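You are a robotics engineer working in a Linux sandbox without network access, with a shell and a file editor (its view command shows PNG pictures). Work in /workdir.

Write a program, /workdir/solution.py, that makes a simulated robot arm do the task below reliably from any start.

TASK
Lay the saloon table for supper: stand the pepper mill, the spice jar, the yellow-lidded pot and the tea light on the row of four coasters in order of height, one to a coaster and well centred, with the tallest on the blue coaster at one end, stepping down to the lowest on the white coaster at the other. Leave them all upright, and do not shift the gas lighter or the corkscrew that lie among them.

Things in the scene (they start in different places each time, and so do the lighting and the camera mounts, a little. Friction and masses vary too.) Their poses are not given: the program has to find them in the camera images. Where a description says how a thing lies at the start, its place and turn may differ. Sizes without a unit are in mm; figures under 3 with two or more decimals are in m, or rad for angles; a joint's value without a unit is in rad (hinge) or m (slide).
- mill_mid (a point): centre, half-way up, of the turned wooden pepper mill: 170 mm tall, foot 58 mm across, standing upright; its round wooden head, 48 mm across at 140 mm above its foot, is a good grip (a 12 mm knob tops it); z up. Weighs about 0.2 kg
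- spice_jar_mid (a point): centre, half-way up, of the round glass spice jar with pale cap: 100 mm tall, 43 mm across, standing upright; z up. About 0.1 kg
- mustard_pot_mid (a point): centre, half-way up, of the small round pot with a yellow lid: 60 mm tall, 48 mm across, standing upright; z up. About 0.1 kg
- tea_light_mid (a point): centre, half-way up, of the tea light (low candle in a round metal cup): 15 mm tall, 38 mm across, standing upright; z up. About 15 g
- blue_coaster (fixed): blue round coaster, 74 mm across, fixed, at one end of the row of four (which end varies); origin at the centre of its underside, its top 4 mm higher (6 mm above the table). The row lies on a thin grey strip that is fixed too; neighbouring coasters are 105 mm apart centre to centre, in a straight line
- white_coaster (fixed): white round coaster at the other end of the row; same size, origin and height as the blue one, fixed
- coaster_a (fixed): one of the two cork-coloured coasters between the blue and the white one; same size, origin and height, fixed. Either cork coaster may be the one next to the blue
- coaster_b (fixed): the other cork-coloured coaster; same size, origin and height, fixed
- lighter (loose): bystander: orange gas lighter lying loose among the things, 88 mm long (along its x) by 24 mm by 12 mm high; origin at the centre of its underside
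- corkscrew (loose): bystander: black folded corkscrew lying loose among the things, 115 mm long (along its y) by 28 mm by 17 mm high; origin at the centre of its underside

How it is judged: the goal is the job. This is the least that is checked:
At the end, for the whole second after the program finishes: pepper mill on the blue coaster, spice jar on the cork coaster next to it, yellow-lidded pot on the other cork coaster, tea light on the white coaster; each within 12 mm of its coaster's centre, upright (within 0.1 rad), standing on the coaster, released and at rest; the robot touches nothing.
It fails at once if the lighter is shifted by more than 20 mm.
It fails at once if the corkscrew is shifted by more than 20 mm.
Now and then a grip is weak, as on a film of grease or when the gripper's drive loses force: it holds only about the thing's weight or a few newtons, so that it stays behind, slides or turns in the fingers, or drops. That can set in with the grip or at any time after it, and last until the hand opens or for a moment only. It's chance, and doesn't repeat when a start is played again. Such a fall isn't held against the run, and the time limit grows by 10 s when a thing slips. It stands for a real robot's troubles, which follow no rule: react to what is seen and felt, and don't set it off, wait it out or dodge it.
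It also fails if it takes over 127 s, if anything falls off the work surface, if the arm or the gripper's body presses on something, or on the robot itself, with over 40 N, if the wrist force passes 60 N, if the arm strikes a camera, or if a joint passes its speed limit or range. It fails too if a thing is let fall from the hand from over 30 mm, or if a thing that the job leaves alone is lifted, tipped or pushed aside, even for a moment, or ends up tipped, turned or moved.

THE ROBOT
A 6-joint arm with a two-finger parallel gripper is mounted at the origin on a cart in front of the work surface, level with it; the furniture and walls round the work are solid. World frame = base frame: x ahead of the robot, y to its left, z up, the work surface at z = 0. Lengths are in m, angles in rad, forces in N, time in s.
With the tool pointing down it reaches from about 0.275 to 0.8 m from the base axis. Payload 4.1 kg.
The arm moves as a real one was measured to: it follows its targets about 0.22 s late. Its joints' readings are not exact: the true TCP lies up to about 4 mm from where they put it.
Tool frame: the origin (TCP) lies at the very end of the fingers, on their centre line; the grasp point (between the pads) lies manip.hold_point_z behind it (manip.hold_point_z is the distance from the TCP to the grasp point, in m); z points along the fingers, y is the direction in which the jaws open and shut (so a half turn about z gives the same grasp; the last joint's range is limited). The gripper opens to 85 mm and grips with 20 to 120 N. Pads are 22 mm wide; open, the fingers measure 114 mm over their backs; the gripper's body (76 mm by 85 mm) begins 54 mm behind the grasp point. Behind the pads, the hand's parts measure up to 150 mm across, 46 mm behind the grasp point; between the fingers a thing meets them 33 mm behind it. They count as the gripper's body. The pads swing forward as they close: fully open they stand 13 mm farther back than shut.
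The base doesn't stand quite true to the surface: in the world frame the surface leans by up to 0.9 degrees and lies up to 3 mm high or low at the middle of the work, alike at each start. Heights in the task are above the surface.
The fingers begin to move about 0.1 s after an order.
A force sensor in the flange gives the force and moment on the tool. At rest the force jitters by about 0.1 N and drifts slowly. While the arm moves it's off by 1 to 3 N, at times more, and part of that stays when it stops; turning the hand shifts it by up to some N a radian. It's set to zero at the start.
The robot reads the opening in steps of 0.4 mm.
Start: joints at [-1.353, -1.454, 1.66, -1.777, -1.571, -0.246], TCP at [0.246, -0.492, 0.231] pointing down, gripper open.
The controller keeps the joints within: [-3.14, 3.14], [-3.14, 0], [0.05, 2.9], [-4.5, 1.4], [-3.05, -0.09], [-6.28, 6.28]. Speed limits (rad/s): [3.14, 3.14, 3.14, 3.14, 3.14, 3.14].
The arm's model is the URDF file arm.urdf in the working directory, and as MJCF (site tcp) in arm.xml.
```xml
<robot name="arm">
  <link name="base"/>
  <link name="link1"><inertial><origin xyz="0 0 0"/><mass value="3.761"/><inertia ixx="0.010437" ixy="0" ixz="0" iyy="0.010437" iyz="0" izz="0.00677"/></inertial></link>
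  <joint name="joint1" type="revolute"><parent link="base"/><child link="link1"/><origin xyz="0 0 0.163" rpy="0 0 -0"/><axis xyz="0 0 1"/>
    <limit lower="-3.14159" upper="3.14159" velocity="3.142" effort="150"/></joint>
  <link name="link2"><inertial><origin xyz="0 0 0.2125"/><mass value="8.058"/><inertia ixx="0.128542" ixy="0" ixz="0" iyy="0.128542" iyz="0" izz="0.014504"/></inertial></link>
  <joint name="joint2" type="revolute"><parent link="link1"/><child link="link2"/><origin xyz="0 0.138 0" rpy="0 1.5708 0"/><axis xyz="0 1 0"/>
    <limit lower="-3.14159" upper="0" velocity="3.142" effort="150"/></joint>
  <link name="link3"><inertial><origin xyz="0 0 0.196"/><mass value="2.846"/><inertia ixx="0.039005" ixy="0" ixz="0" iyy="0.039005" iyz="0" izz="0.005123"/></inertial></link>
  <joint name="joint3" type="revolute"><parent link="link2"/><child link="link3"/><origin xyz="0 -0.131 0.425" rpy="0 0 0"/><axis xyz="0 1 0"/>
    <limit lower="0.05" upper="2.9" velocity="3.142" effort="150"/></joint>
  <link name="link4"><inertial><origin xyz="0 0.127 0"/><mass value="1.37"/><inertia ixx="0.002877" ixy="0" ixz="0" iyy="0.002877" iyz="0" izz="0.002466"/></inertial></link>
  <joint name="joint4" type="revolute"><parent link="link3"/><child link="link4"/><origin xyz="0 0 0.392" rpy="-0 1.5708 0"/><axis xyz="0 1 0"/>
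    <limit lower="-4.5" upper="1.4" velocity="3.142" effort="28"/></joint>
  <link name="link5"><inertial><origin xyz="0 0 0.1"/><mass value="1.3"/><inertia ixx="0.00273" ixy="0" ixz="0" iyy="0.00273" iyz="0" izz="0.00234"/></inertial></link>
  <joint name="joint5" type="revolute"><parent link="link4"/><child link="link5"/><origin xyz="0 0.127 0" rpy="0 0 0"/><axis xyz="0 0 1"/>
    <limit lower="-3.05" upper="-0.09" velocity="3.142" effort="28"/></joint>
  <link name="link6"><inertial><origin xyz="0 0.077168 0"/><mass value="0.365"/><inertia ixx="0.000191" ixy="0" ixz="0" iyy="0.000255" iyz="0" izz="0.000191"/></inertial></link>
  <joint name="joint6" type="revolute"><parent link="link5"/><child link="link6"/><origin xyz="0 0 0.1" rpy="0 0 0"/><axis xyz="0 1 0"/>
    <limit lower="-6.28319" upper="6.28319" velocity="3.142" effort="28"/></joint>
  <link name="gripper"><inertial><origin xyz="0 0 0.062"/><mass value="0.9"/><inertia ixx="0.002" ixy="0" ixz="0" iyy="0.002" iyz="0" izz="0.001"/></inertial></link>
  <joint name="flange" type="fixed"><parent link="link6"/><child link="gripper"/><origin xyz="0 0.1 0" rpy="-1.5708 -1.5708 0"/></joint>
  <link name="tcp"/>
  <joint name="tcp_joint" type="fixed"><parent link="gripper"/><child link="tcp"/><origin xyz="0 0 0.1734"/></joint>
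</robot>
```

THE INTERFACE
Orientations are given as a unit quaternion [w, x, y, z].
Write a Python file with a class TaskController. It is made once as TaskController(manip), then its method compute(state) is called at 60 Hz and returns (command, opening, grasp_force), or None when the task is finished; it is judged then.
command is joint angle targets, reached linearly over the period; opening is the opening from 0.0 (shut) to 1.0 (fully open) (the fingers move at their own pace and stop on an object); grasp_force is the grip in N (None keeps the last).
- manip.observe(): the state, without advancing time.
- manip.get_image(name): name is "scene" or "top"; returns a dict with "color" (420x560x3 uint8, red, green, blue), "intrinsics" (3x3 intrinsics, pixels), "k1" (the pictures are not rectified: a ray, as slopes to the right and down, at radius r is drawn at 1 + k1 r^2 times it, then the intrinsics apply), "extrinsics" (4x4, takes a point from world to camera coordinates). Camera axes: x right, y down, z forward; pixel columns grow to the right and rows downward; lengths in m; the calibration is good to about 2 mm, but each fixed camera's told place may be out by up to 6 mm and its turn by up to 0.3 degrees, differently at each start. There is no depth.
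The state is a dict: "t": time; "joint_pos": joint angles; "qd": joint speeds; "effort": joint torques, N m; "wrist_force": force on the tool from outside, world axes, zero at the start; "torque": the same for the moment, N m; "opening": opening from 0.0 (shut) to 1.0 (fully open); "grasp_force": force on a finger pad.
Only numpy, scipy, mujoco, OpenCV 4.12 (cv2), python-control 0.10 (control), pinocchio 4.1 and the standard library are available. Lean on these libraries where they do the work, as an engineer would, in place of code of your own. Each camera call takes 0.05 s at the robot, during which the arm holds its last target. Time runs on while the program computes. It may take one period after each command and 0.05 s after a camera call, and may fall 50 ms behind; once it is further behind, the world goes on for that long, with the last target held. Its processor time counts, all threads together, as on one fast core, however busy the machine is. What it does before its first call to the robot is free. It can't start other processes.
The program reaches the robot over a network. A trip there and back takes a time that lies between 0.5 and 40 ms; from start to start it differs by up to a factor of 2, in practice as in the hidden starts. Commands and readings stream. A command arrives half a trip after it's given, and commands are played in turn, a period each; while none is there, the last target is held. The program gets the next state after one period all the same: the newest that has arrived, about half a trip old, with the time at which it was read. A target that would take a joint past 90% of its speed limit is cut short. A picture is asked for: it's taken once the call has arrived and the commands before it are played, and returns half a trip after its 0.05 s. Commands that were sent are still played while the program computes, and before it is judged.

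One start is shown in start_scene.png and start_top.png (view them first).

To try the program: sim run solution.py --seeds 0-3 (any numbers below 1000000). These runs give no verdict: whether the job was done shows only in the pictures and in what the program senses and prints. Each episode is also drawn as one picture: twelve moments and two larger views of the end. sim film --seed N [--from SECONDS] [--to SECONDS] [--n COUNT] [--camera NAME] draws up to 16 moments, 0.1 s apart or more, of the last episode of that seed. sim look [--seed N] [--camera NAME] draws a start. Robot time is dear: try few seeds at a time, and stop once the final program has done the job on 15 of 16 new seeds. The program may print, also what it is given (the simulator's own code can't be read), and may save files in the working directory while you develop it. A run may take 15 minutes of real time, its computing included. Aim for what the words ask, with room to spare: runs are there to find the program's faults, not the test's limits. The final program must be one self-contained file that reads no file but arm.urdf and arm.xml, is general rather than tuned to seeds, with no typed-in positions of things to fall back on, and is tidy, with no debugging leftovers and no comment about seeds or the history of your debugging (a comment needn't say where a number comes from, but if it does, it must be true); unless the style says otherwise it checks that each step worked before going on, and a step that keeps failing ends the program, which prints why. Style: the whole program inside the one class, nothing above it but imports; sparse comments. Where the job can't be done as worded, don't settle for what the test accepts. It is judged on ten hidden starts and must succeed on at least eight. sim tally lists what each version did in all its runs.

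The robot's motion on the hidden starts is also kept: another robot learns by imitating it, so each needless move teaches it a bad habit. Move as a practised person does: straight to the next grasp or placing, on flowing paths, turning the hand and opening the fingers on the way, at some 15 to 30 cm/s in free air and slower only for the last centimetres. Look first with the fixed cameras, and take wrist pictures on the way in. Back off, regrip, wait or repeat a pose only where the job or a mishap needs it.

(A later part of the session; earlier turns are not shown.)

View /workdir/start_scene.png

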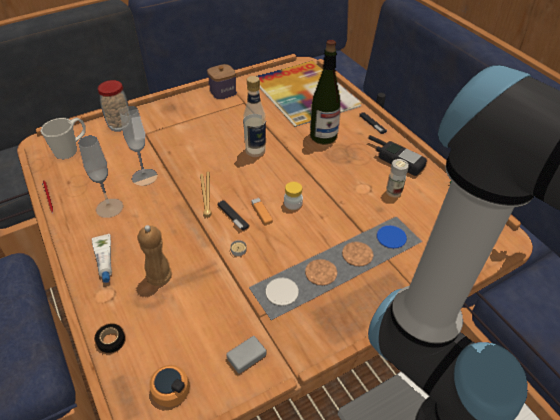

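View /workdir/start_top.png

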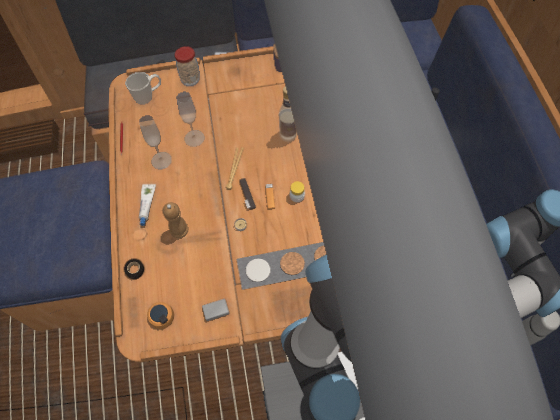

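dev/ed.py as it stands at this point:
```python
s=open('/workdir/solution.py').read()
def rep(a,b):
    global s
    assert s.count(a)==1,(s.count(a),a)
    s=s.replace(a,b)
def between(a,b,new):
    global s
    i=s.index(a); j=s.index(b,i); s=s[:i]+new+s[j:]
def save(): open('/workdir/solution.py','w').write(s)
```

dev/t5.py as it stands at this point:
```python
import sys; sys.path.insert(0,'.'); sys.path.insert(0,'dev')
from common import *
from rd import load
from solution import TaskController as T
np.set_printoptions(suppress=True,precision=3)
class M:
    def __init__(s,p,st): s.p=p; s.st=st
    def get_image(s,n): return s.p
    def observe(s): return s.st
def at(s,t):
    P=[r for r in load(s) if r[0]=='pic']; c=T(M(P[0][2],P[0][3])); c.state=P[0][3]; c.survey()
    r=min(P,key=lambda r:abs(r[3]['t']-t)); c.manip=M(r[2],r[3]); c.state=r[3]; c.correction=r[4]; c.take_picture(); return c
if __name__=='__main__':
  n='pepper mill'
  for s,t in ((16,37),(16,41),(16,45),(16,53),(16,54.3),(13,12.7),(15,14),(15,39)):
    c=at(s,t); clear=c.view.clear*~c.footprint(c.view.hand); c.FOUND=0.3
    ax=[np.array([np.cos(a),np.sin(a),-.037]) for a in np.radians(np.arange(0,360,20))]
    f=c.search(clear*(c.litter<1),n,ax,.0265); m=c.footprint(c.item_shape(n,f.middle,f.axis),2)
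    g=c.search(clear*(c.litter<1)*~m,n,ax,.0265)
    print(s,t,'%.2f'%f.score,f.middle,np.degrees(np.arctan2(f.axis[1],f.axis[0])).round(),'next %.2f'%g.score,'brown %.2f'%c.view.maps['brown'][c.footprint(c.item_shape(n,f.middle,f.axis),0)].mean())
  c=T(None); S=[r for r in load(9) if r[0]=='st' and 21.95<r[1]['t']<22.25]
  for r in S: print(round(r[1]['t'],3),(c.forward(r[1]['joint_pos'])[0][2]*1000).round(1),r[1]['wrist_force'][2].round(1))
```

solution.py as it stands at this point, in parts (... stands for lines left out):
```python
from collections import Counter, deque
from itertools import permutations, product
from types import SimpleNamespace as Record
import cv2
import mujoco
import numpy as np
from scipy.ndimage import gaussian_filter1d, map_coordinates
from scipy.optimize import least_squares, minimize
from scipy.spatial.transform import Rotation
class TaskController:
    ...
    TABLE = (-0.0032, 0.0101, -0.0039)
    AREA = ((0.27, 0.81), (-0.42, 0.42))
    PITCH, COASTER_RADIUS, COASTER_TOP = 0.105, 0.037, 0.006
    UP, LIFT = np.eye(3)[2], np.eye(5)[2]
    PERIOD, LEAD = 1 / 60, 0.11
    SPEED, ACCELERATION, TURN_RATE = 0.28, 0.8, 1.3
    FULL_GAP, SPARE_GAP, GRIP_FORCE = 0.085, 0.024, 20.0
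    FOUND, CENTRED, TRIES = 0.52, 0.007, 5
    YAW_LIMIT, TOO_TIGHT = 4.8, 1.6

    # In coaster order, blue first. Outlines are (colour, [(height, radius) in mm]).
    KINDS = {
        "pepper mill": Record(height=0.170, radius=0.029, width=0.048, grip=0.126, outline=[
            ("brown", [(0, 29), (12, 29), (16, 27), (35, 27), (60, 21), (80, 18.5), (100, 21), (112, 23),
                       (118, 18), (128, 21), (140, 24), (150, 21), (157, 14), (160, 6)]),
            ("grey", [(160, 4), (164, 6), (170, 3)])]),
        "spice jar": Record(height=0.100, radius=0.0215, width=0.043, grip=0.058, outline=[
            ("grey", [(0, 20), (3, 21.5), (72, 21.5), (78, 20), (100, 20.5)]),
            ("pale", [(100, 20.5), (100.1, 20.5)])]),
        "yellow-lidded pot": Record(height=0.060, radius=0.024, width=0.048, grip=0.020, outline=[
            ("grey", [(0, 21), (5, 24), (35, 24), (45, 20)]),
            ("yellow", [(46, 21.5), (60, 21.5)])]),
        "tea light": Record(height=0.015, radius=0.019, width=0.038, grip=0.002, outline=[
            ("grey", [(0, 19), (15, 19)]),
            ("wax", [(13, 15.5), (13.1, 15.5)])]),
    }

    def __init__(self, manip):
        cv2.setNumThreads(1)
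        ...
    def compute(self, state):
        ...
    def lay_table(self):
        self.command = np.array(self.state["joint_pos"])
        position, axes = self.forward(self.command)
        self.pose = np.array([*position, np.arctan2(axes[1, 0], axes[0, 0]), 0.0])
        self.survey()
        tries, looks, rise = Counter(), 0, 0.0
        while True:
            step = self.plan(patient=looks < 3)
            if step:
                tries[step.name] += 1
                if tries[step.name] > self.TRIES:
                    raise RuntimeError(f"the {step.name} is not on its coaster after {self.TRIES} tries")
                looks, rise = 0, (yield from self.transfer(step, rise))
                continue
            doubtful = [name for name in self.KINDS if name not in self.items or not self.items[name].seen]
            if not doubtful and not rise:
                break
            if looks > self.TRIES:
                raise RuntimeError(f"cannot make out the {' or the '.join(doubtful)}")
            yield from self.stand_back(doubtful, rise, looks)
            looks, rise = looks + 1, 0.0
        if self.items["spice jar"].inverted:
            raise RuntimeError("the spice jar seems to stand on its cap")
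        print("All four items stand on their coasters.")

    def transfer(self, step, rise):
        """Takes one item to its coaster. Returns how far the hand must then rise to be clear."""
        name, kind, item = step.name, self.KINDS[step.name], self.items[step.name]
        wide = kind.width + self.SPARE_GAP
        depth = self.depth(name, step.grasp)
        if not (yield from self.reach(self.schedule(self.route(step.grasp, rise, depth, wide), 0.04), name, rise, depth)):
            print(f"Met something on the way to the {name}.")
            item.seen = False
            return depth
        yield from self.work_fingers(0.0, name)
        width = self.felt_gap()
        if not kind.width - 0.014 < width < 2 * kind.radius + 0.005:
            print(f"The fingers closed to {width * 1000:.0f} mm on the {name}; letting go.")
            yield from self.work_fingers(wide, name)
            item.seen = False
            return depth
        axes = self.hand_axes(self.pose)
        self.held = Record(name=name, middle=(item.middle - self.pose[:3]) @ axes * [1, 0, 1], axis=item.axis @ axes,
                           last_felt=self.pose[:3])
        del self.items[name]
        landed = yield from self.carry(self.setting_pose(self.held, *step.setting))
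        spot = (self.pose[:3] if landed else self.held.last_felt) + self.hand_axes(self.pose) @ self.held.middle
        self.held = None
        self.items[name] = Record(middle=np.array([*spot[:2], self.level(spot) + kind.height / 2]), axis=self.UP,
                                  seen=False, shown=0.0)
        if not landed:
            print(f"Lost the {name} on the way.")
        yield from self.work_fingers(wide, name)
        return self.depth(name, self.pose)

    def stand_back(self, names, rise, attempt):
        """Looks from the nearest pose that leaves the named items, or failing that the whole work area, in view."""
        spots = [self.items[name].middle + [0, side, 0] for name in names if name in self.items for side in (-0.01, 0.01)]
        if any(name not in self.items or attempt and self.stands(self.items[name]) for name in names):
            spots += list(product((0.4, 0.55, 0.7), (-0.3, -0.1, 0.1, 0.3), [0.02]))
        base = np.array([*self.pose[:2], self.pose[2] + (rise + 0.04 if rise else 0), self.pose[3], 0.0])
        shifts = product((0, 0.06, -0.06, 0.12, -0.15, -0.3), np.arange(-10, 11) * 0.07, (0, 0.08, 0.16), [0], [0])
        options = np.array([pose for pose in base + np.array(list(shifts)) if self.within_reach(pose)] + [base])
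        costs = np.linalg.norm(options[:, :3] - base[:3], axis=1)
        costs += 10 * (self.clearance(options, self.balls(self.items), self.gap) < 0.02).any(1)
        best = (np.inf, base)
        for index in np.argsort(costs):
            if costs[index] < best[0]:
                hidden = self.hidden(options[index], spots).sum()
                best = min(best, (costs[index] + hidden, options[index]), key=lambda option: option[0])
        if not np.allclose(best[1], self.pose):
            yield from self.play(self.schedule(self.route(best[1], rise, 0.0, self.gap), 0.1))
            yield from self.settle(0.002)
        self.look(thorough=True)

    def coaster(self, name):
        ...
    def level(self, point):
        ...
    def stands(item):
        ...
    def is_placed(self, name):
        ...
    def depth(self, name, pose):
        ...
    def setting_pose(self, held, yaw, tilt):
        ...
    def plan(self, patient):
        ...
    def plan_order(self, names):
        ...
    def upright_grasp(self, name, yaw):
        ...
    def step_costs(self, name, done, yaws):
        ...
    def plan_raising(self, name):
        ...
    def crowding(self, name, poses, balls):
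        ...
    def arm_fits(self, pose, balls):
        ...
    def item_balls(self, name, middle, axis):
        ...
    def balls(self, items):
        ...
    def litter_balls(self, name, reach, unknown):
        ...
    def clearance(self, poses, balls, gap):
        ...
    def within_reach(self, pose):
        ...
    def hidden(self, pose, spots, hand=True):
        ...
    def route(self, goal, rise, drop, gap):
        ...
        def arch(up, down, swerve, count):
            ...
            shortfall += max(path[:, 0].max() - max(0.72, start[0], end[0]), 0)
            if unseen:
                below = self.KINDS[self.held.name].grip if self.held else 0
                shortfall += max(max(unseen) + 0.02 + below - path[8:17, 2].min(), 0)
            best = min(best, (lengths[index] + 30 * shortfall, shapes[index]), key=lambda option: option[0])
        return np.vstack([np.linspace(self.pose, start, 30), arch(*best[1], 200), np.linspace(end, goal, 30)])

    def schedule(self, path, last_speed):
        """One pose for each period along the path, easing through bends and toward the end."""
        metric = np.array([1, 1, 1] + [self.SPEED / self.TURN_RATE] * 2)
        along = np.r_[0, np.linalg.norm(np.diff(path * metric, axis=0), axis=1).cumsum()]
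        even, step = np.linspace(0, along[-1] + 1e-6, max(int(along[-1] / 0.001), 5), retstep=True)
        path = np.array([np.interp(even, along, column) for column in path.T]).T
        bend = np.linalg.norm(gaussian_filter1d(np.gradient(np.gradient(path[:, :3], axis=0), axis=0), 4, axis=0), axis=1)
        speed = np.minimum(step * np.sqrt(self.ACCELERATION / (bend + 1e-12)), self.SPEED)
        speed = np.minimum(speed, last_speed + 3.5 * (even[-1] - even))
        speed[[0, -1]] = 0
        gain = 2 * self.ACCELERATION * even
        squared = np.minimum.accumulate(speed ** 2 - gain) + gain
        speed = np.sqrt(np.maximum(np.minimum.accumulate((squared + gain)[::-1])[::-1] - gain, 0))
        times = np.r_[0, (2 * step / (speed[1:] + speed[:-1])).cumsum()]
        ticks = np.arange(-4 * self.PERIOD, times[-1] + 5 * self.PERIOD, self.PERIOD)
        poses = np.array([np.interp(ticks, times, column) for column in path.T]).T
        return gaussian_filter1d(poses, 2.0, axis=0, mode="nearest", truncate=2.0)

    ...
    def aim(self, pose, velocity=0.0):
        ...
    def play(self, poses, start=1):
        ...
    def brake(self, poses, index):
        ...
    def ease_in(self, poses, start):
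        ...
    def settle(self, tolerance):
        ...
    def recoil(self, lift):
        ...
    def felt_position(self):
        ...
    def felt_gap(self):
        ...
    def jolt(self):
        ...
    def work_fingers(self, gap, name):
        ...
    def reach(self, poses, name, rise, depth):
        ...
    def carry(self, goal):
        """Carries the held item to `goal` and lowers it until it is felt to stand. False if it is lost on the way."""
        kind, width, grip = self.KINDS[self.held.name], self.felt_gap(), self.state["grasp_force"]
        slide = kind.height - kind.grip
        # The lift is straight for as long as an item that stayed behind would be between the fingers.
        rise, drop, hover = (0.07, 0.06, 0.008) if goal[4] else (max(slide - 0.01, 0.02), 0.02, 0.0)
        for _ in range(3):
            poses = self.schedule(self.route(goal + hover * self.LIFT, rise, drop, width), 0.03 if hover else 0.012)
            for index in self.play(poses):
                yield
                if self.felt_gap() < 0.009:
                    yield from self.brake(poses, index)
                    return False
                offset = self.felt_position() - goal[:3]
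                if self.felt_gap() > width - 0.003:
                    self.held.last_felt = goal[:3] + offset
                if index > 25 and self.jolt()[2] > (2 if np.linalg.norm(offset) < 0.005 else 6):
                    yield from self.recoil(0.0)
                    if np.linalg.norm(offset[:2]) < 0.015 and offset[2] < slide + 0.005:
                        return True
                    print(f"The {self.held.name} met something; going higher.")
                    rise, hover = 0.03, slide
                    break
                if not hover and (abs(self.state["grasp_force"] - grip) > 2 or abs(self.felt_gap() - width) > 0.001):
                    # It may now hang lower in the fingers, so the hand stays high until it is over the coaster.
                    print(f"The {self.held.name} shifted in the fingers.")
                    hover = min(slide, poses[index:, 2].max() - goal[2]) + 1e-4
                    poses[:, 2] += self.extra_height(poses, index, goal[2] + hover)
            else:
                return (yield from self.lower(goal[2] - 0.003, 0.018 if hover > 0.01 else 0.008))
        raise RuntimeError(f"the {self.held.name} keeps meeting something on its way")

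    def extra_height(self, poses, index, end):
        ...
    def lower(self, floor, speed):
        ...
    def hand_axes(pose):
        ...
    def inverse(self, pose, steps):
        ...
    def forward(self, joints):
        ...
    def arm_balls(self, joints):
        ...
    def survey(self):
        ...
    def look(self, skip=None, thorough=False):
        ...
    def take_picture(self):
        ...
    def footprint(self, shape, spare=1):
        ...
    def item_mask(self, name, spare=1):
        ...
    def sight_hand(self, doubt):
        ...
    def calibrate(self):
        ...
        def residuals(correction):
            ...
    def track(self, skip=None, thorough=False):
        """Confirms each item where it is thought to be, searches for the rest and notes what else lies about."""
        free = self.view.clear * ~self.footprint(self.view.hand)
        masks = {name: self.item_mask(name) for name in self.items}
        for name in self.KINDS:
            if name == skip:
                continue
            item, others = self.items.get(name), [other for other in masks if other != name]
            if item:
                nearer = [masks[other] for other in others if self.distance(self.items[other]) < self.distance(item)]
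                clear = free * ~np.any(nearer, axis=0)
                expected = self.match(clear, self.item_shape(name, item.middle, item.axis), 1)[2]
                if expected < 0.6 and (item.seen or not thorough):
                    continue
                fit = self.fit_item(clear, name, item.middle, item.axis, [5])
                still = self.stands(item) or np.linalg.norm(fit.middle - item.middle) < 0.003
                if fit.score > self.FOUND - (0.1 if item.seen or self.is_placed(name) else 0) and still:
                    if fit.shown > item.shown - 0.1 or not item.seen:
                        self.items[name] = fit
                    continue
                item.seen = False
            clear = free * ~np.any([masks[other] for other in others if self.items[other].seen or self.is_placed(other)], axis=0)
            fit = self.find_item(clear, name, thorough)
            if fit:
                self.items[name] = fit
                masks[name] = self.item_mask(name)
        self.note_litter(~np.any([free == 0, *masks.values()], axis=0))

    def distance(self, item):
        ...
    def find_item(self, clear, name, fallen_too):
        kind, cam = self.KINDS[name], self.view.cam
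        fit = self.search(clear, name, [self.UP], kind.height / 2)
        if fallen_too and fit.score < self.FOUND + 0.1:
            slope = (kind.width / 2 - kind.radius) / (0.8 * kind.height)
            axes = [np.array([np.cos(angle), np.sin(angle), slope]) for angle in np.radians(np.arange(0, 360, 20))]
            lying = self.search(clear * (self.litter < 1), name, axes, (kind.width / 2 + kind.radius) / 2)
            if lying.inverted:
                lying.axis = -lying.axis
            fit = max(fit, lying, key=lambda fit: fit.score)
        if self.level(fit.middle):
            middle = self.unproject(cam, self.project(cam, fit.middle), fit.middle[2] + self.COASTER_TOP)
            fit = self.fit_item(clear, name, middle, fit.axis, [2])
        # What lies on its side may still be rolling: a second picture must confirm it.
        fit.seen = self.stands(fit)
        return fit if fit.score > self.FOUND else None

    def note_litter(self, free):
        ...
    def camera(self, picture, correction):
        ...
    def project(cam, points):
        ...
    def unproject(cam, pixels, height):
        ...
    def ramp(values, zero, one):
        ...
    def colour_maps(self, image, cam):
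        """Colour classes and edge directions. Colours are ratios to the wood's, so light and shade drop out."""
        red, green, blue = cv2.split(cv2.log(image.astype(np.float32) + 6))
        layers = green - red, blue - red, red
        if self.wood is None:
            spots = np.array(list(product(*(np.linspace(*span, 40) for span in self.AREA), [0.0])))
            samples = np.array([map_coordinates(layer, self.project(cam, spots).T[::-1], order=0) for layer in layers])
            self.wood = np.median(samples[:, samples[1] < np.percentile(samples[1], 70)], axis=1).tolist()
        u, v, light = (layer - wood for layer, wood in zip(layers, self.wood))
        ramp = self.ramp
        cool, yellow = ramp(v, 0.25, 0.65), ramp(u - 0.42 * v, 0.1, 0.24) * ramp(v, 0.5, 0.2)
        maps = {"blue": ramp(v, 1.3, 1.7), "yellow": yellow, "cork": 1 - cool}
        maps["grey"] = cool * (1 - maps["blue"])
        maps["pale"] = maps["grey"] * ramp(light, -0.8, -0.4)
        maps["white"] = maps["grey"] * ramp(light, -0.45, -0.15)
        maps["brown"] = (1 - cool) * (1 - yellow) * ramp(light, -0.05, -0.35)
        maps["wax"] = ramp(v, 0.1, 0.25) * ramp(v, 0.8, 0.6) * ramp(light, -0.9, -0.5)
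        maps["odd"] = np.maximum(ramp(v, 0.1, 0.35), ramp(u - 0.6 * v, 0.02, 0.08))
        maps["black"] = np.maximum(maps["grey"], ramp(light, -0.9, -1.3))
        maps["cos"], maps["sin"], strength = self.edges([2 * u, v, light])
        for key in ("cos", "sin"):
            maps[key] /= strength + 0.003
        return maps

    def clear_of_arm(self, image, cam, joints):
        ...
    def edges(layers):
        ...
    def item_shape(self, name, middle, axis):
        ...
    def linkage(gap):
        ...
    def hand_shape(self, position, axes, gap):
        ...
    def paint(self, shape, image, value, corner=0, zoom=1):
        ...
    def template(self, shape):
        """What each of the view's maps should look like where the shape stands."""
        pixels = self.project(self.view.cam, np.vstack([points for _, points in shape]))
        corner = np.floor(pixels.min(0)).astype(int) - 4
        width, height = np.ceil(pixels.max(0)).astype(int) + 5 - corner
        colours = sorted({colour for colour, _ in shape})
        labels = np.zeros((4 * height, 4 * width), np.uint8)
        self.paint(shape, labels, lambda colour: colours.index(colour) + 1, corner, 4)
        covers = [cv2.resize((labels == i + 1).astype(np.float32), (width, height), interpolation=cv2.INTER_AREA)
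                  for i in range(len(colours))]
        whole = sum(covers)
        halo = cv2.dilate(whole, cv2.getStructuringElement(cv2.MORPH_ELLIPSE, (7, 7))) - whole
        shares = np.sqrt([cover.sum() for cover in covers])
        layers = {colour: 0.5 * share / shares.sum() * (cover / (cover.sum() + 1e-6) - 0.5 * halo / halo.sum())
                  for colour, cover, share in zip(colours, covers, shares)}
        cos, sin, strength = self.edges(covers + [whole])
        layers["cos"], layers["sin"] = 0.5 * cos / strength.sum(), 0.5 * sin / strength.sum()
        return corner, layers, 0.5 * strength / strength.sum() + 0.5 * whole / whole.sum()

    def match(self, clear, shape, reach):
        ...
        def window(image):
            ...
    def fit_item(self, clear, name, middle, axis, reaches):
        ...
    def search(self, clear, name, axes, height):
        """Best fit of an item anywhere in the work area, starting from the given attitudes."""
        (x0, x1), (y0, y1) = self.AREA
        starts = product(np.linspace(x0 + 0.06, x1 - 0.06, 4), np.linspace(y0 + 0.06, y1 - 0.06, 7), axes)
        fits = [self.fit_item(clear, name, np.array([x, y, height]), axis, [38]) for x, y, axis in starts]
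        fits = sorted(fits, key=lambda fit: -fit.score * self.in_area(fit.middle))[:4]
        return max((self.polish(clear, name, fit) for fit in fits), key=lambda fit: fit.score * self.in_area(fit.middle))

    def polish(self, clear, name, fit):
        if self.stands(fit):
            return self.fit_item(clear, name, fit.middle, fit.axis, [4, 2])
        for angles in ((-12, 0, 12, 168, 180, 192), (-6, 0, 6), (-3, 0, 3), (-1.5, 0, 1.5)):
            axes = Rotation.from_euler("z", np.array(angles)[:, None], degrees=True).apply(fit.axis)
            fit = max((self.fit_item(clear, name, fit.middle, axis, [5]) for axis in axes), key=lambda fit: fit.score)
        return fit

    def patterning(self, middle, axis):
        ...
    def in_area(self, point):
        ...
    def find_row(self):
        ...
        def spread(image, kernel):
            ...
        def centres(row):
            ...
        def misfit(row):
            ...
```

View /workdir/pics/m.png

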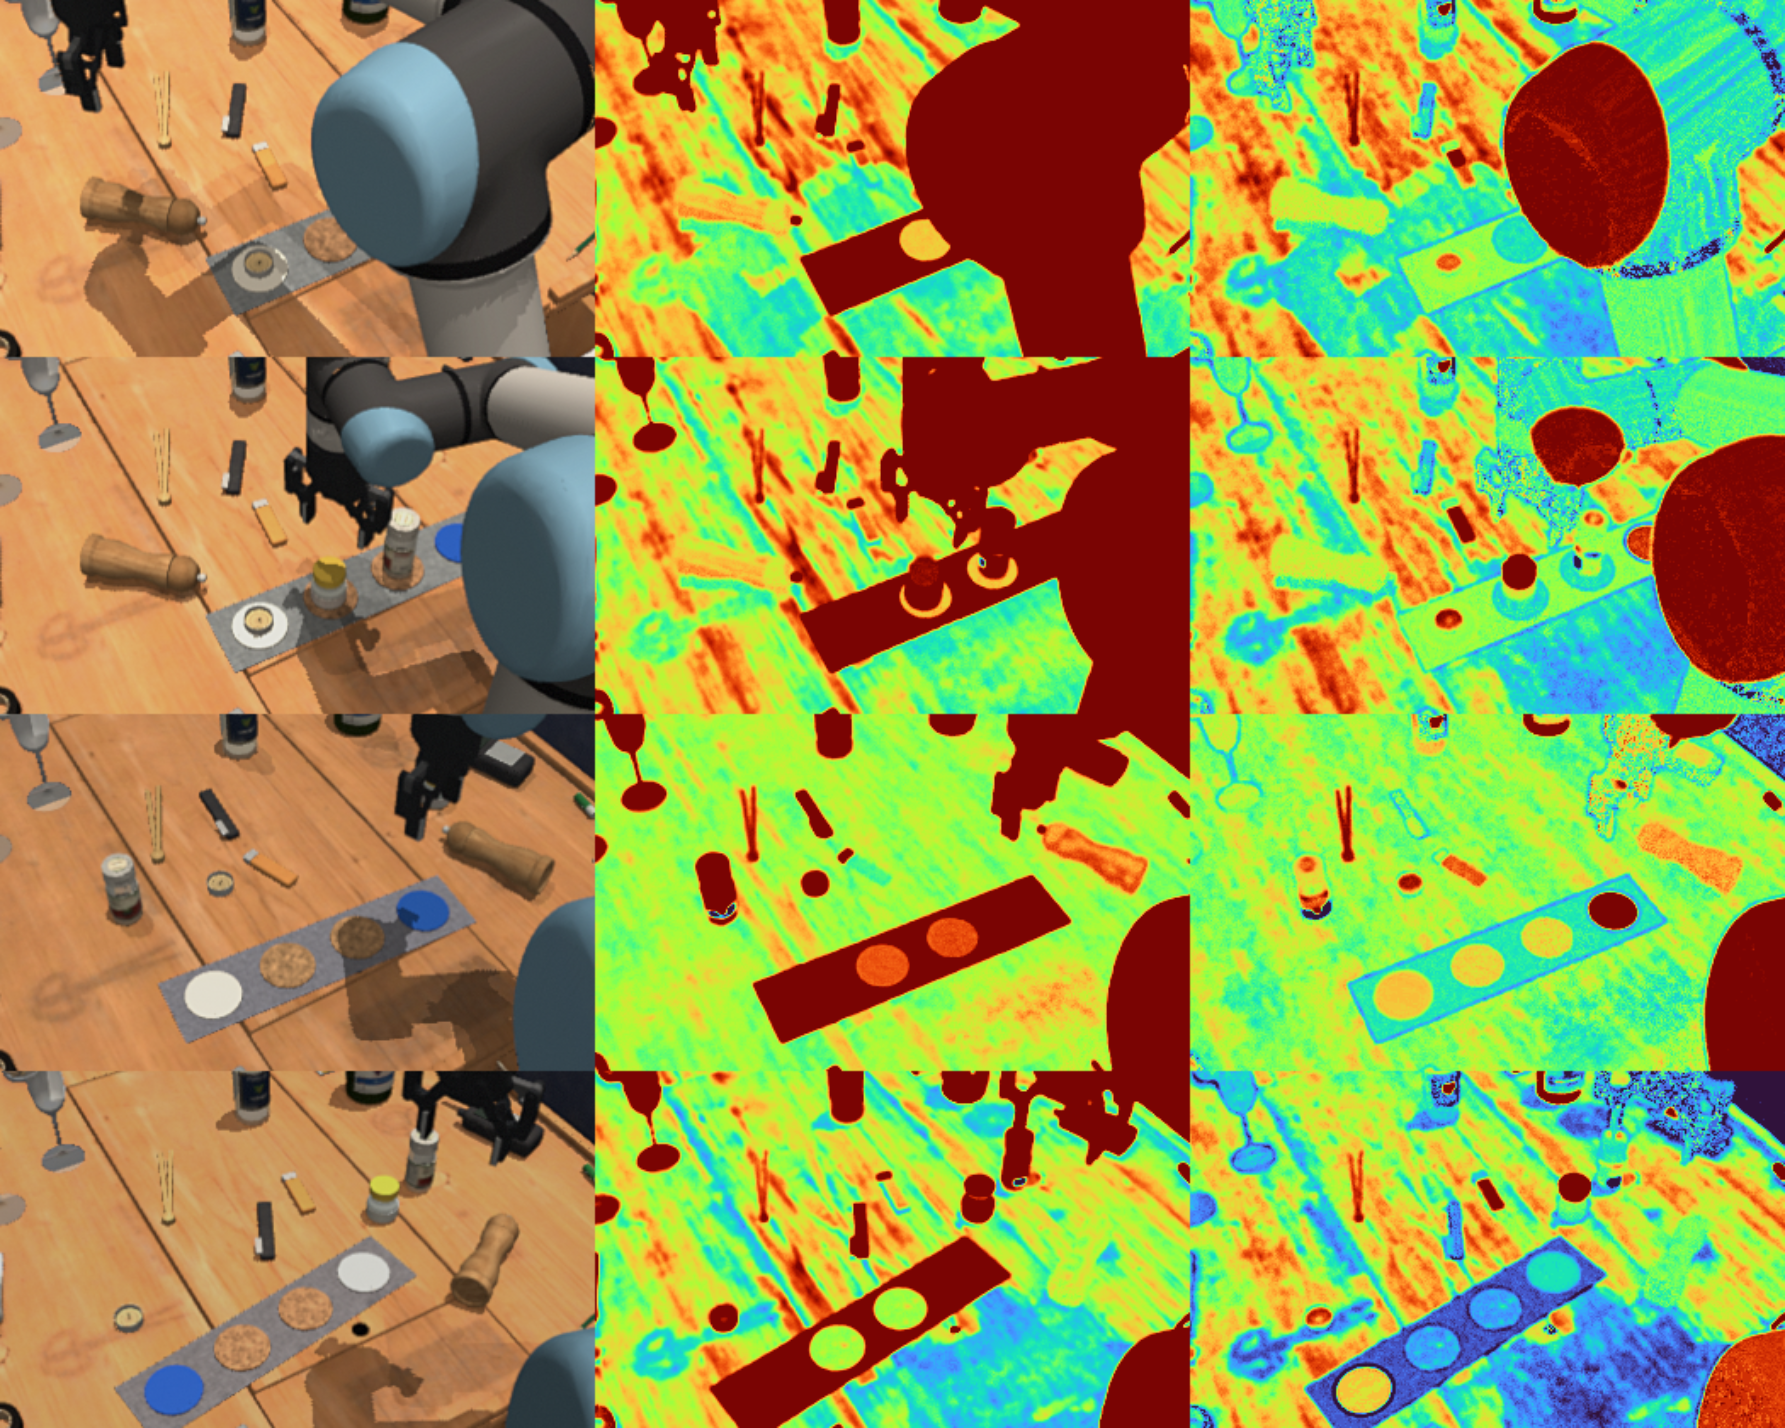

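```bash
cd /workdir; python3 - <<'E'
import sys; sys.path.insert(0,'dev')
from ed import *
between('''            ("brown", [(0, 29)''','''        "spice jar"''','''            ("brown", [(0, 28), (10, 29), (14, 26.5), (30, 27), (45, 25.5), (60, 22), (75, 19), (90, 19), (102, 21.3),
                       (116, 24), (120, 22.6), (138, 25), (150, 19), (157, 13), (160, 6)]),
            ("grey", [(160, 4), (164.5, 6), (170, 2)])]),
''')
rep("grip=0.126, outline","grip=0.126, found=0.48, outline")
rep("grip=0.058, outline","grip=0.058, found=0.52, outline")
rep("grip=0.020, outline","grip=0.020, found=0.48, outline")
rep("grip=0.002, outline","grip=0.002, found=0.53, outline")
rep("FOUND, CENTRED, TRIES = 0.52, 0.007, 5","CENTRED, TRIES = 0.007, 5")
rep("# In coaster order, blue first. Outlines are (colour, [(height, radius) in mm]).","""# In coaster order, blue first. `width` is at the grip, `grip` the TCP's height above the foot,
    # `found` the match score that counts as a find. Outlines are (colour, [(height, radius) in mm]).""")
rep("fit.score > self.FOUND - (0.1 if item.seen or self.is_placed(name) else 0) and still","still and fit.score > kind.found - (0.1 if item.seen or self.is_placed(name) else 0)")
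rep("""        for name in self.KINDS:
            if name == skip:""","""        for name, kind in self.KINDS.items():
            if name == skip:""")
rep("fit.score < self.FOUND + 0.1","fit.score < kind.found + 0.12")
rep("fit.score > self.FOUND else","fit.score > kind.found else")
rep("# What lies on its side may still be rolling: a second picture must confirm it.","# What seems to lie on its side may be rolling, or be the arm's shadow: a second look must confirm it.")
between("        for angles in ((-12","        return fit\n\n    def patterning",'''        for angles, reach in (((-10, 0, 10, 170, 180, 190), 16), ((-5, 0, 5), 4), ((-2.5, 0, 2.5), 3), ((-1, 0, 1), 3)):
            axes = Rotation.from_euler("z", np.array(angles)[:, None], degrees=True).apply(fit.axis)
            fit = max((self.fit_item(clear, name, fit.middle, axis, [reach]) for axis in axes), key=lambda fit: fit.score)
''')
rep("self.in_area(fit.middle))[:4]","self.in_area(fit.middle))[:max(4, len(axes) // 2)]")
rep("np.arange(0, 360, 20))]","np.arange(0, 360, 15))]")
# fresh viewpoints
rep("tries, looks, rise = Counter(), 0, 0.0","tries, looks, rise = Counter(), [], 0.0")
rep("patient=looks < 3","patient=len(looks) < 4")
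rep("looks, rise = 0, (yield","looks, rise = [], (yield")
rep("if looks > self.TRIES:","if len(looks) > self.TRIES:")
rep("looks, rise = looks + 1, 0.0","looks, rise = looks + [self.pose[:3]], 0.0")
rep("def stand_back(self, names, rise, attempt)","def stand_back(self, names, rise, tried)")
rep("Looks from the nearest pose that","Looks from the nearest new pose that")
rep("or attempt and self.stands","or tried and self.stands")
rep("""        best = (np.inf, base)
""","""        costs += sum(np.linalg.norm(options[:, :3] - spot, axis=1) < 0.1 for spot in tried)
        best = (np.inf, base)
""")
rep("""        if not np.allclose(best[1], self.pose):
            yield from self.play(self.schedule(self.route(best[1], rise, 0.0, self.gap), 0.1))
            yield from self.settle(0.002)
""","""        yield from self.play(self.schedule(self.route(best[1], rise, 0.0, self.gap), self.FREE_STOP))
        yield from self.settle(0.002)
""")
rep("    FULL_GAP,","""    # Speed limits near the end of a move, as (distances left, speeds).
    FREE_STOP = (0, 0.05), (0.1, SPEED)
    GRASP_STOP = (0, 0.06), (0.04, SPEED)
    SOFT_STOP = (0, 0.005, 0.016, 0.065), (0.012, 0.032, 0.038, SPEED)
    FULL_GAP,""")
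rep("depth, wide), 0.04), name","depth, wide), self.GRASP_STOP), name")
rep("""            poses = self.schedule(self.route(goal + hover * self.LIFT, rise, drop, width), 0.03 if hover else 0.012)
""","""            path = self.route(goal + hover * self.LIFT, rise, drop, width)
            poses = self.schedule(path, self.GRASP_STOP if hover else self.SOFT_STOP)
""")
rep("def schedule(self, path, last_speed)","def schedule(self, path, stop)")
rep("last_speed + 3.5 * (even[-1] - even))","np.interp(even[-1] - even, *stop))")
save()
d=open('dev/dry.py').read().replace("),.04)","),c.GRASP_STOP)").replace("),.012)","),c.SOFT_STOP)"); open('dev/dry.py','w').write(d)
t=open('dev/topple.txt').read().replace("),0.04))","),s.GRASP_STOP))").replace("]),0.1))","]),s.FREE_STOP))"); open('dev/topple.txt','w').write(t)
t=open('dev/t5.py').read().replace("0,360,20","0,360,15"); t=t[:t.index("  c=T(None); S=")]; open('dev/t5.py','w').write(t)
E
python3 dev/t5.py; python3 dev/dry.py | cut -c1-170 | sed -n '7p;11p;22p'; sed -n 1,330p solution.py
```

```text
16 37 0.64 [0.605 0.244 0.026] -132.0 next 0.42 brown 0.74
16 41 0.63 [0.606 0.244 0.026] -133.0 next 0.48 brown 0.75
16 45 0.50 [0.601 0.267 0.026] 52.0 next 0.44 brown 0.71
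16 53 0.50 [0.588 0.252 0.026] -130.0 next 0.43 brown 0.63
16 54.3 0.51 [0.601 0.267 0.026] 52.0 next 0.49 brown 0.75
13 12.7 0.68 [ 0.472 -0.247  0.026] 20.0 next 0.44 brown 0.80
15 14 0.63 [ 0.428 -0.192  0.027] -58.0 next 0.48 brown 0.67
15 39 0.47 [ 0.365 -0.029  0.027] -99.0 next 0.51 brown 0.87
006 0.33 0.010 tea y-1.8/-1.8 T3.6/2.3 c23/23 h61 | pep y-1.8/-1.8 T2.2/2.9 c-14/105 h61 | spi y-1.4/-1.4 T2.0/2.2 c-29/24 h61 | yel y-1.4/-1.4 T2.4/2.8 c-22/23 h61
010 0.33 0.010 yel y-1.1/-1.1 T3.2/1.9 c43/38 h55 | pep y-1.1/-1.1 T2.3/3.2 c-24/23 h94 | spi y-1.1/-1.1 T2.1/2.2 c-29/27 h61 | tea y-0.8/-0.8 T2.2/2.1 c-22/42 h60
021 0.25 0.009 spi y-1.1/-1.1 T3.2/1.9 c205/239 h52 | yel y-1.1/-1.1 T2.4/3.2 c-22/20 h152 | pep y-1.1/-1.1 T2.6/3.6 c-24/19 h125
from collections import Counter, deque
from itertools import permutations, product
from types import SimpleNamespace as Record

import cv2
import mujoco
import numpy as np
from scipy.ndimage import gaussian_filter1d, map_coordinates
from scipy.optimize import least_squares, minimize
from scipy.spatial.transform import Rotation


class TaskController:
    """Stands four items on a row of coasters.

    Positions are in the table frame: the base frame tipped so that the table top is z = 0.
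    A hand pose is (x, y, z, yaw, tilt), the tilt being about the direction in which the jaws move.
    """

    # Table top in the base frame, z = a + b x + c y, measured by touching it with the fingertips.
    TABLE = (-0.0032, 0.0101, -0.0039)
    AREA = ((0.27, 0.81), (-0.42, 0.42))
    PITCH, COASTER_RADIUS, COASTER_TOP = 0.105, 0.037, 0.006
    UP, LIFT = np.eye(3)[2], np.eye(5)[2]
    PERIOD, LEAD = 1 / 60, 0.11
    SPEED, ACCELERATION, TURN_RATE = 0.28, 0.8, 1.3
    # Speed limits near the end of a move, as (distances left, speeds).
    FREE_STOP = (0, 0.05), (0.1, SPEED)
    GRASP_STOP = (0, 0.06), (0.04, SPEED)
    SOFT_STOP = (0, 0.005, 0.016, 0.065), (0.012, 0.032, 0.038, SPEED)
    FULL_GAP, SPARE_GAP, GRIP_FORCE = 0.085, 0.024, 20.0
    CENTRED, TRIES = 0.007, 5
    YAW_LIMIT, TOO_TIGHT = 4.8, 1.6

    # In coaster order, blue first. `width` is at the grip, `grip` the TCP's height above the foot,
    # `found` the match score that counts as a find. Outlines are (colour, [(height, radius) in mm]).
    KINDS = {
        "pepper mill": Record(height=0.170, radius=0.029, width=0.048, grip=0.126, found=0.48, outline=[
            ("brown", [(0, 28), (10, 29), (14, 26.5), (30, 27), (45, 25.5), (60, 22), (75, 19), (90, 19), (102, 21.3),
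                       (116, 24), (120, 22.6), (138, 25), (150, 19), (157, 13), (160, 6)]),
            ("grey", [(160, 4), (164.5, 6), (170, 2)])]),
        "spice jar": Record(height=0.100, radius=0.0215, width=0.043, grip=0.058, found=0.52, outline=[
            ("grey", [(0, 20), (3, 21.5), (72, 21.5), (78, 20), (100, 20.5)]),
            ("pale", [(100, 20.5), (100.1, 20.5)])]),
        "yellow-lidded pot": Record(height=0.060, radius=0.024, width=0.048, grip=0.020, found=0.48, outline=[
            ("grey", [(0, 21), (5, 24), (35, 24), (45, 20)]),
            ("yellow", [(46, 21.5), (60, 21.5)])]),
        "tea light": Record(height=0.015, radius=0.019, width=0.038, grip=0.002, found=0.53, outline=[
            ("grey", [(0, 19), (15, 19)]),
            ("wax", [(13, 15.5), (13.1, 15.5)])]),
    }

    def __init__(self, manip):
        cv2.setNumThreads(1)
        self.manip = manip
        self.model = mujoco.MjModel.from_xml_path("arm.xml")
        self.data = mujoco.MjData(self.model)
        a, b, c = self.TABLE
        self.table_origin = a * self.UP
        self.table_axes = Rotation.from_rotvec([c, -b, 0.0]).as_matrix()
        self.correction, self.sightings, self.items = np.zeros(6), [], {}
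        self.view = self.wood = self.coasters = self.litter = self.held = None
        self.state = self.pose = self.command = None
        self.gap = self.FULL_GAP
        self.forces = deque(maxlen=20)
        self.job = self.lay_table()

    def compute(self, state):
        self.state = state
        self.forces.append(state["wrist_force"])
        try:
            next(self.job)
        except StopIteration:
            return None
        except RuntimeError as trouble:
            print(f"Giving up: {trouble}")
            return None
        return self.command, self.gap / self.FULL_GAP, self.GRIP_FORCE

    # The job

    def lay_table(self):
        self.command = np.array(self.state["joint_pos"])
        position, axes = self.forward(self.command)
        self.pose = np.array([*position, np.arctan2(axes[1, 0], axes[0, 0]), 0.0])
        self.survey()
        tries, looks, rise = Counter(), [], 0.0
        while True:
            step = self.plan(patient=len(looks) < 4)
            if step:
                tries[step.name] += 1
                if tries[step.name] > self.TRIES:
                    raise RuntimeError(f"the {step.name} is not on its coaster after {self.TRIES} tries")
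                looks, rise = [], (yield from self.transfer(step, rise))
                continue
            doubtful = [name for name in self.KINDS if name not in self.items or not self.items[name].seen]
            if not doubtful and not rise:
                break
            if len(looks) > self.TRIES:
                raise RuntimeError(f"cannot make out the {' or the '.join(doubtful)}")
            yield from self.stand_back(doubtful, rise, looks)
            looks, rise = looks + [self.pose[:3]], 0.0
        if self.items["spice jar"].inverted:
            raise RuntimeError("the spice jar seems to stand on its cap")
        print("All four items stand on their coasters.")

    def transfer(self, step, rise):
        """Takes one item to its coaster. Returns how far the hand must then rise to be clear."""
        name, kind, item = step.name, self.KINDS[step.name], self.items[step.name]
        wide = kind.width + self.SPARE_GAP
        depth = self.depth(name, step.grasp)
        if not (yield from self.reach(self.schedule(self.route(step.grasp, rise, depth, wide), self.GRASP_STOP), name, rise, depth)):
            print(f"Met something on the way to the {name}.")
            item.seen = False
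            return depth
        yield from self.work_fingers(0.0, name)
        width = self.felt_gap()
        if not kind.width - 0.014 < width < 2 * kind.radius + 0.005:
            print(f"The fingers closed to {width * 1000:.0f} mm on the {name}; letting go.")
            yield from self.work_fingers(wide, name)
            item.seen = False
            return depth
        axes = self.hand_axes(self.pose)
        self.held = Record(name=name, middle=(item.middle - self.pose[:3]) @ axes * [1, 0, 1], axis=item.axis @ axes,
                           last_felt=self.pose[:3])
        del self.items[name]
        landed = yield from self.carry(self.setting_pose(self.held, *step.setting))
        spot = (self.pose[:3] if landed else self.held.last_felt) + self.hand_axes(self.pose) @ self.held.middle
        self.held = None
        self.items[name] = Record(middle=np.array([*spot[:2], self.level(spot) + kind.height / 2]), axis=self.UP,
                                  seen=False, shown=0.0)
        if not landed:
            print(f"Lost the {name} on the way.")
        yield from self.work_fingers(wide, name)
        return self.depth(name, self.pose)

    def stand_back(self, names, rise, tried):
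        """Looks from the nearest new pose that leaves the named items, or failing that the whole work area, in view."""
        spots = [self.items[name].middle + [0, side, 0] for name in names if name in self.items for side in (-0.01, 0.01)]
        if any(name not in self.items or tried and self.stands(self.items[name]) for name in names):
            spots += list(product((0.4, 0.55, 0.7), (-0.3, -0.1, 0.1, 0.3), [0.02]))
        base = np.array([*self.pose[:2], self.pose[2] + (rise + 0.04 if rise else 0), self.pose[3], 0.0])
        shifts = product((0, 0.06, -0.06, 0.12, -0.15, -0.3), np.arange(-10, 11) * 0.07, (0, 0.08, 0.16), [0], [0])
        options = np.array([pose for pose in base + np.array(list(shifts)) if self.within_reach(pose)] + [base])
        costs = np.linalg.norm(options[:, :3] - base[:3], axis=1)
        costs += 10 * (self.clearance(options, self.balls(self.items), self.gap) < 0.02).any(1)
        costs += sum(np.linalg.norm(options[:, :3] - spot, axis=1) < 0.1 for spot in tried)
        best = (np.inf, base)
        for index in np.argsort(costs):
            if costs[index] < best[0]:
                hidden = self.hidden(options[index], spots).sum()
                best = min(best, (costs[index] + hidden, options[index]), key=lambda option: option[0])
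        yield from self.play(self.schedule(self.route(best[1], rise, 0.0, self.gap), self.FREE_STOP))
        yield from self.settle(0.002)
        self.look(thorough=True)

    def coaster(self, name):
        return self.coasters[list(self.KINDS).index(name)]

    def level(self, point):
        on_coaster = np.linalg.norm(self.coasters[:, :2] - point[:2], axis=1).min() < self.COASTER_RADIUS
        return self.COASTER_TOP if on_coaster else 0.0

    @staticmethod
    def stands(item):
        return item.axis[2] > 0.5

    def is_placed(self, name):
        item = self.items[name]
        return self.stands(item) and np.linalg.norm(item.middle[:2] - self.coaster(name)[:2]) < self.CENTRED

    def depth(self, name, pose):
        """How far the fingertips reach below an item's top, with a margin."""
        kind, item = self.KINDS[name], self.items[name]
        top = item.middle[2] + (kind.height / 2 if self.stands(item) else kind.radius)
        return max(top - pose[2], 0) + 0.004 + 0.012 * abs(np.sin(pose[4]))

    def setting_pose(self, held, yaw, tilt):
        pose = np.array([0, 0, 0, yaw, tilt])
        middle = [*self.coaster(held.name)[:2], self.COASTER_TOP + self.KINDS[held.name].height / 2]
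        pose[:3] = middle - self.hand_axes(pose) @ held.middle
        pose[2] = max(pose[2], self.COASTER_TOP + 0.013 * abs(np.sin(tilt)))
        return pose

    # Planning

    def plan(self, patient):
        """The next item to move, how to grasp it and how to set it down. If patient, mislaid items are found first."""
        names = [name for name in self.items if not self.is_placed(name)]
        if patient and not all(self.items[name].seen for name in names):
            return None
        names = [name for name in names if self.items[name].seen]
        standing = [name for name in names if self.stands(self.items[name])]
        if standing:
            return self.plan_order(standing)
        step = next(filter(None, map(self.plan_raising, names)), None)
        if names and not step:
            raise RuntimeError(f"there is no safe way to stand the fallen {names[0]} up")
        return step

    def plan_order(self, names):
        """First step of the cheapest order of work, weighing travel and turning against room for the hand."""
        yaws = self.pose[3] + np.radians(np.arange(-90, 91, 7.5))
        turns = 0.05 * np.abs(yaws[:, None] - yaws) + 10 * (np.abs(yaws) > self.YAW_LIMIT)
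        known, best = {}, (np.inf, None)
        for order in permutations(names):
            total, spot, facing, first = 0.0, self.pose[:2], len(yaws) // 2, None
            for count, name in enumerate(order):
                key = name, frozenset(order[:count])
                if key not in known:
                    known[key] = self.step_costs(*key, yaws) + turns
                costs = known[key] + turns[facing][:, None]
                pick, facing = np.unravel_index(costs.argmin(), costs.shape)
                total += costs.min() + np.linalg.norm(self.items[name].middle[:2] - spot)
                spot = self.coaster(name)[:2]
                first = first or Record(name=name, grasp=self.upright_grasp(name, yaws[pick]), setting=(yaws[facing], 0.0))
            best = min(best, (total, first), key=lambda option: option[0])
        return best[1]

    def upright_grasp(self, name, yaw):
        kind = self.KINDS[name]
        return np.array([*(self.items[name].middle + (kind.grip - kind.height / 2) * self.UP), yaw, 0.0])

    def step_costs(self, name, done, yaws):
        """Cost of moving an item after those in `done`, for each yaw at its grasp (rows) and coaster (columns)."""
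        kind, item, goal = self.KINDS[name], self.items[name], self.coaster(name)
        others = {other: Record(middle=self.coaster(other) + self.UP * self.KINDS[other].height / 2, axis=self.UP)
                  if other in done else record for other, record in self.items.items() if other != name}
        balls = self.balls(others)
        litter = self.litter_balls(name, 0.09, unknown=not done) if kind.grip < 0.018 else np.empty((0, 4))
        costs = self.crowding(name, [self.upright_grasp(name, yaw) for yaw in yaws], np.vstack([balls, litter]))[:, None]
        costs = costs + self.crowding(name, [[*goal[:2], goal[2] + kind.grip, yaw, 0.0] for yaw in yaws], balls)
        line = np.linspace(item.middle[:2], goal[:2], 20)
        gaps = np.linalg.norm(line[:, None] - balls[:, :2], axis=2) - balls[:, 3] - kind.radius
        costs += balls[gaps.min(0) < 0.02, 2].max(initial=0) + 5 * (gaps[-1] < 0.005).any()
        if not done:
            costs += 1 - item.shown
            if not self.sightings:
                above = np.array([*item.middle[:2], kind.height + 0.06, self.pose[3], 0.0])
                costs += self.hidden(above, above[:3] + np.outer([0, 0.08], self.UP), hand=False).sum()
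        return costs

    def plan_raising(self, name):
        """A fallen item is taken with the hand leaning toward its top; a quarter turn then stands it up."""
        item = self.items[name]
        balls = self.balls({other: record for other, record in self.items.items() if other != name})
        litter = self.litter_balls(name, 0.13, unknown=False)
        heading = np.arctan2(item.axis[1], item.axis[0])
        best = (self.TOO_TIGHT, None)
        for half_turns, lean, along in product(range(-2, 3), np.radians([45, 30, 15]), (0, 0.15, -0.15, 0.3, -0.3)):
            yaw, sign = heading + half_turns * np.pi, (-1) ** half_turns
            if abs(yaw - self.pose[3]) > np.pi / 2 or abs(yaw) > self.YAW_LIMIT:
                continue
            grasp = np.array([0, 0, 0, yaw, sign * lean])
            axes = self.hand_axes(grasp)
            grasp[:3] = item.middle + along * self.KINDS[name].height * item.axis + 0.011 * axes[:, 2]
            cost = self.crowding(name, [grasp], np.vstack([balls, litter]))[0] + abs(along) + 0.3 * (np.pi / 4 - lean)
            if cost > best[0] or not self.arm_fits(grasp, balls):
                continue
            held = Record(name=name, middle=(item.middle - grasp[:3]) @ axes, axis=item.axis @ axes)
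            tilt = sign * (lean + np.arcsin(item.axis[2]) - np.pi / 2)
            settings = np.array([self.setting_pose(held, yaw + turn, tilt) for turn in np.radians(np.arange(-180, 181, 15))])
            costs = cost + self.crowding(name, settings, balls) + 0.05 * np.abs(settings[:, 3] - yaw)
            for index in np.argsort(costs):
                if costs[index] < best[0] and self.arm_fits(settings[index], balls):
                    best = costs[index], Record(name=name, grasp=grasp, setting=settings[index, 3:])
        return best[1]

    def crowding(self, name, poses, balls):
        room = self.clearance(poses, balls, self.KINDS[name].width + self.SPARE_GAP).min(1, initial=1)
        return 12 * np.maximum(0.025 - room, 0) + 200 * np.maximum(0.008 - room, 0)

    def arm_fits(self, pose, balls):
        """Whether the arm takes a leaning pose with ease, clear of the table, the items and the tall things at the back."""
        joints = self.inverse(pose, 25)
        reached = np.linalg.norm(self.forward(joints)[0] - pose[:3]) < 0.001 and abs(pose[3]) < self.YAW_LIMIT
        easy = np.all(((-2.5, -2.3, 0.6, -4.2, -2.6) < joints[:5]) & (joints[:5] < (2.5, -0.3, 2.45, 1.1, -0.55)))
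        centres, radii = self.arm_balls(joints)
        outer = centres[:, 0] > self.AREA[0][0]
        centres, radii = centres[outer], radii[outer]
        room = np.linalg.norm(centres[:, None] - balls[:, :3], axis=2) - balls[:, 3] - radii[:, None]
        return (reached and easy and (room > 0.02).all() and (centres[:, 2] - radii > 0.04).all()
                and (centres[:, 0] + radii < self.AREA[0][1]).all())

    def item_balls(self, name, middle, axis):
        kind = self.KINDS[name]
        half = max(kind.height / 2 - 0.4 * kind.radius, 0)
        steps = np.linspace(-half, half, 1 + int(np.ceil(2 * half / kind.radius)))
        return middle + np.outer(steps, axis)

    def balls(self, items):
        """Obstacles as rows of (x, y, z, radius)."""
        return np.array([[*centre, self.KINDS[name].radius] for name, item in items.items()
                         for centre in self.item_balls(name, item.middle, item.axis)]).reshape(-1, 4)

    def litter_balls(self, name, reach, unknown):
        """Whatever lies flat on the table near an item and, if asked, the spots there not yet seen."""
        item, own = self.items[name], self.item_mask(name, 3)
        rows, columns = np.nonzero(((self.litter > 0) | unknown & (self.litter < 0)) & ~own)
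        keep = (rows % 2 == 0) & (columns % 2 == 0)
        points = self.unproject(self.view.cam, np.c_[columns[keep], rows[keep]], 0.004)
        points = points[np.linalg.norm(points - item.middle, axis=1) < reach]
        return np.c_[points[:, :2], np.full((len(points), 2), [0.015, 0.002])]

    def clearance(self, poses, balls, gap):
        """Distance from the hand, and what it holds, at each pose (rows) to each obstacle (columns)."""
        poses = np.asarray(poses)
        link = self.linkage(gap)
        # Boxes round the fingertips, links, knuckles, body and flange: half length, half width, from, to.
        boxes = np.array([(0.011, gap / 2 + 0.0145, link.wrist[1] - 0.0445, 0.05), (0.019, link.heel[0] + 0.008, 0.04, 0.1),
                          (0.014, link.knuckle[0] + 0.008, 0.07, 0.12), (0.038, 0.043, 0.073, 0.2), (0.06, 0.06, 0.2, 0.33)])
        local = (balls[:, :3] - poses[:, None, :3]) @ self.hand_axes(poses)
        x, y, z = np.abs(local[..., :1]), np.abs(local[..., 1:2]), -local[..., 2:]
        outside = x - boxes[:, 0], y - boxes[:, 1], np.maximum(boxes[:, 2] - z, z - boxes[:, 3])
        distances = np.sqrt(sum(np.maximum(part, 0) ** 2 for part in outside)).min(-1)
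        if self.held:
            centres = self.item_balls(self.held.name, self.held.middle, self.held.axis)
            apart = np.sqrt(((local[:, :, None] - centres) ** 2).sum(-1)).min(-1)
            distances = np.minimum(distances, apart - self.KINDS[self.held.name].radius)
        return distances - balls[:, 3]

    def within_reach(self, pose):
        return 0.33 < np.hypot(*pose[:2]) < 0.76 and 0.24 < pose[0] < 0.72 and -0.52 < pose[1] < 0.38

    def hidden(self, pose, spots, hand=True):
        """Which spots the robot would hide from the scene camera at this pose."""
        centres, radii = self.arm_balls(self.inverse(pose, 6))
        if hand:
            centres = np.vstack([centres, pose[:3] + np.outer([0.05, 0.1, 0.15], self.UP)])
            radii = np.r_[radii, 0.05, 0.06, 0.04]
```

```bash
cd /workdir; cat > dev/t8.py <<'E'
import sys,os; sys.path.insert(0,'.'); sys.path.insert(0,'dev')
os.environ['OMP_NUM_THREADS']='1'; os.environ['OPENBLAS_NUM_THREADS']='1'
import t5; from t5 import *
from itertools import product
from multiprocessing import Pool
src=open('solution.py').read(); n='pepper mill'
def ax(a): a=np.radians(a); return np.array([np.cos(a),np.sin(a),-.037])
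def run(p):
    ex,ec,br=p
    s=src.replace('np.sqrt([cover.sum() for cover in covers])',f'np.power([cover.sum() for cover in covers],{ex})').replace('strength + 0.003',f'strength + {ec}').replace('ramp(light, -0.05, -0.35)',f'ramp(light, {br[0]}, {br[1]})')
    g={}; exec(s,g); t5.T=g['TaskController']; out=[]
    for sd,t,xy,a in ((16,37,(.606,.244),-132),(16,45,(.606,.244),-132),(16,53,(.606,.244),-132),(16,54.3,(.606,.244),-132),(13,12.7,(.472,-.248),20),(15,14,(.428,-.191),-58)):
        c=at(sd,t); cl=c.view.clear*~c.footprint(c.view.hand)*(c.litter<1); m=np.array([*xy,.0265]); tr=c.fit_item(cl,n,m,ax(a),[1]).score
        fits=[]; fi=c.fit_item
        def spy(*k): f=fi(*k); fits.append(f); return f
        c.fit_item=spy; c.search(cl,n,[ax(k) for k in range(0,360,15)],.0265)
        fa=max(f.score for f in fits if c.in_area(f.middle) and (np.linalg.norm(f.middle-m)>.008 or f.axis@ax(a)<.98)); out.append('%.2f/%.2f'%(tr,fa))
    return p,out
with Pool(4) as P:
    for r in P.imap(run,list(product((0.5,0.25),(0.003,0.001),((-.05,-.35),(0,-.2),(-.03,-.12))))): print(*r,flush=True)
E
python3 dev/t8.py
```

```text
(0.5, 0.003, (-0.05, -0.35)) ['0.64/0.45', '0.50/0.50', '0.42/0.50', '0.53/0.51', '0.67/0.57', '0.61/0.48']
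(0.5, 0.003, (0, -0.2)) ['0.69/0.50', '0.58/0.53', '0.49/0.54', '0.61/0.53', '0.73/0.56', '0.68/0.47']
(0.5, 0.003, (-0.03, -0.12)) ['0.71/0.50', '0.60/0.54', '0.51/0.55', '0.64/0.52', '0.74/0.57', '0.71/0.49']
(0.5, 0.001, (-0.05, -0.35)) ['0.67/0.48', '0.54/0.53', '0.46/0.53', '0.57/0.54', '0.72/0.60', '0.63/0.50']
(0.5, 0.001, (0, -0.2)) ['0.72/0.52', '0.61/0.56', '0.53/0.57', '0.65/0.56', '0.77/0.59', '0.70/0.49']
(0.5, 0.001, (-0.03, -0.12)) ['0.74/0.54', '0.63/0.57', '0.55/0.58', '0.68/0.56', '0.78/0.60', '0.73/0.51']
(0.25, 0.003, (-0.05, -0.35)) ['0.66/0.48', '0.54/0.48', '0.40/0.45', '0.57/0.51', '0.69/0.58', '0.58/0.43']
(0.25, 0.003, (0, -0.2)) ['0.70/0.53', '0.60/0.51', '0.46/0.48', '0.63/0.52', '0.74/0.54', '0.64/0.43']
(0.25, 0.003, (-0.03, -0.12)) ['0.72/0.56', '0.62/0.52', '0.47/0.49', '0.66/0.52', '0.75/0.55', '0.67/0.47']
(0.25, 0.001, (-0.05, -0.35)) ['0.69/0.49', '0.58/0.53', '0.44/0.48', '0.60/0.53', '0.73/0.62', '0.61/0.46']
(0.25, 0.001, (0, -0.2)) ['0.73/0.54', '0.64/0.55', '0.50/0.51', '0.67/0.55', '0.78/0.58', '0.67/0.45']
(0.25, 0.001, (-0.03, -0.12)) ['0.75/0.57', '0.66/0.56', '0.51/0.52', '0.70/0.56', '0.79/0.58', '0.70/0.48']
```

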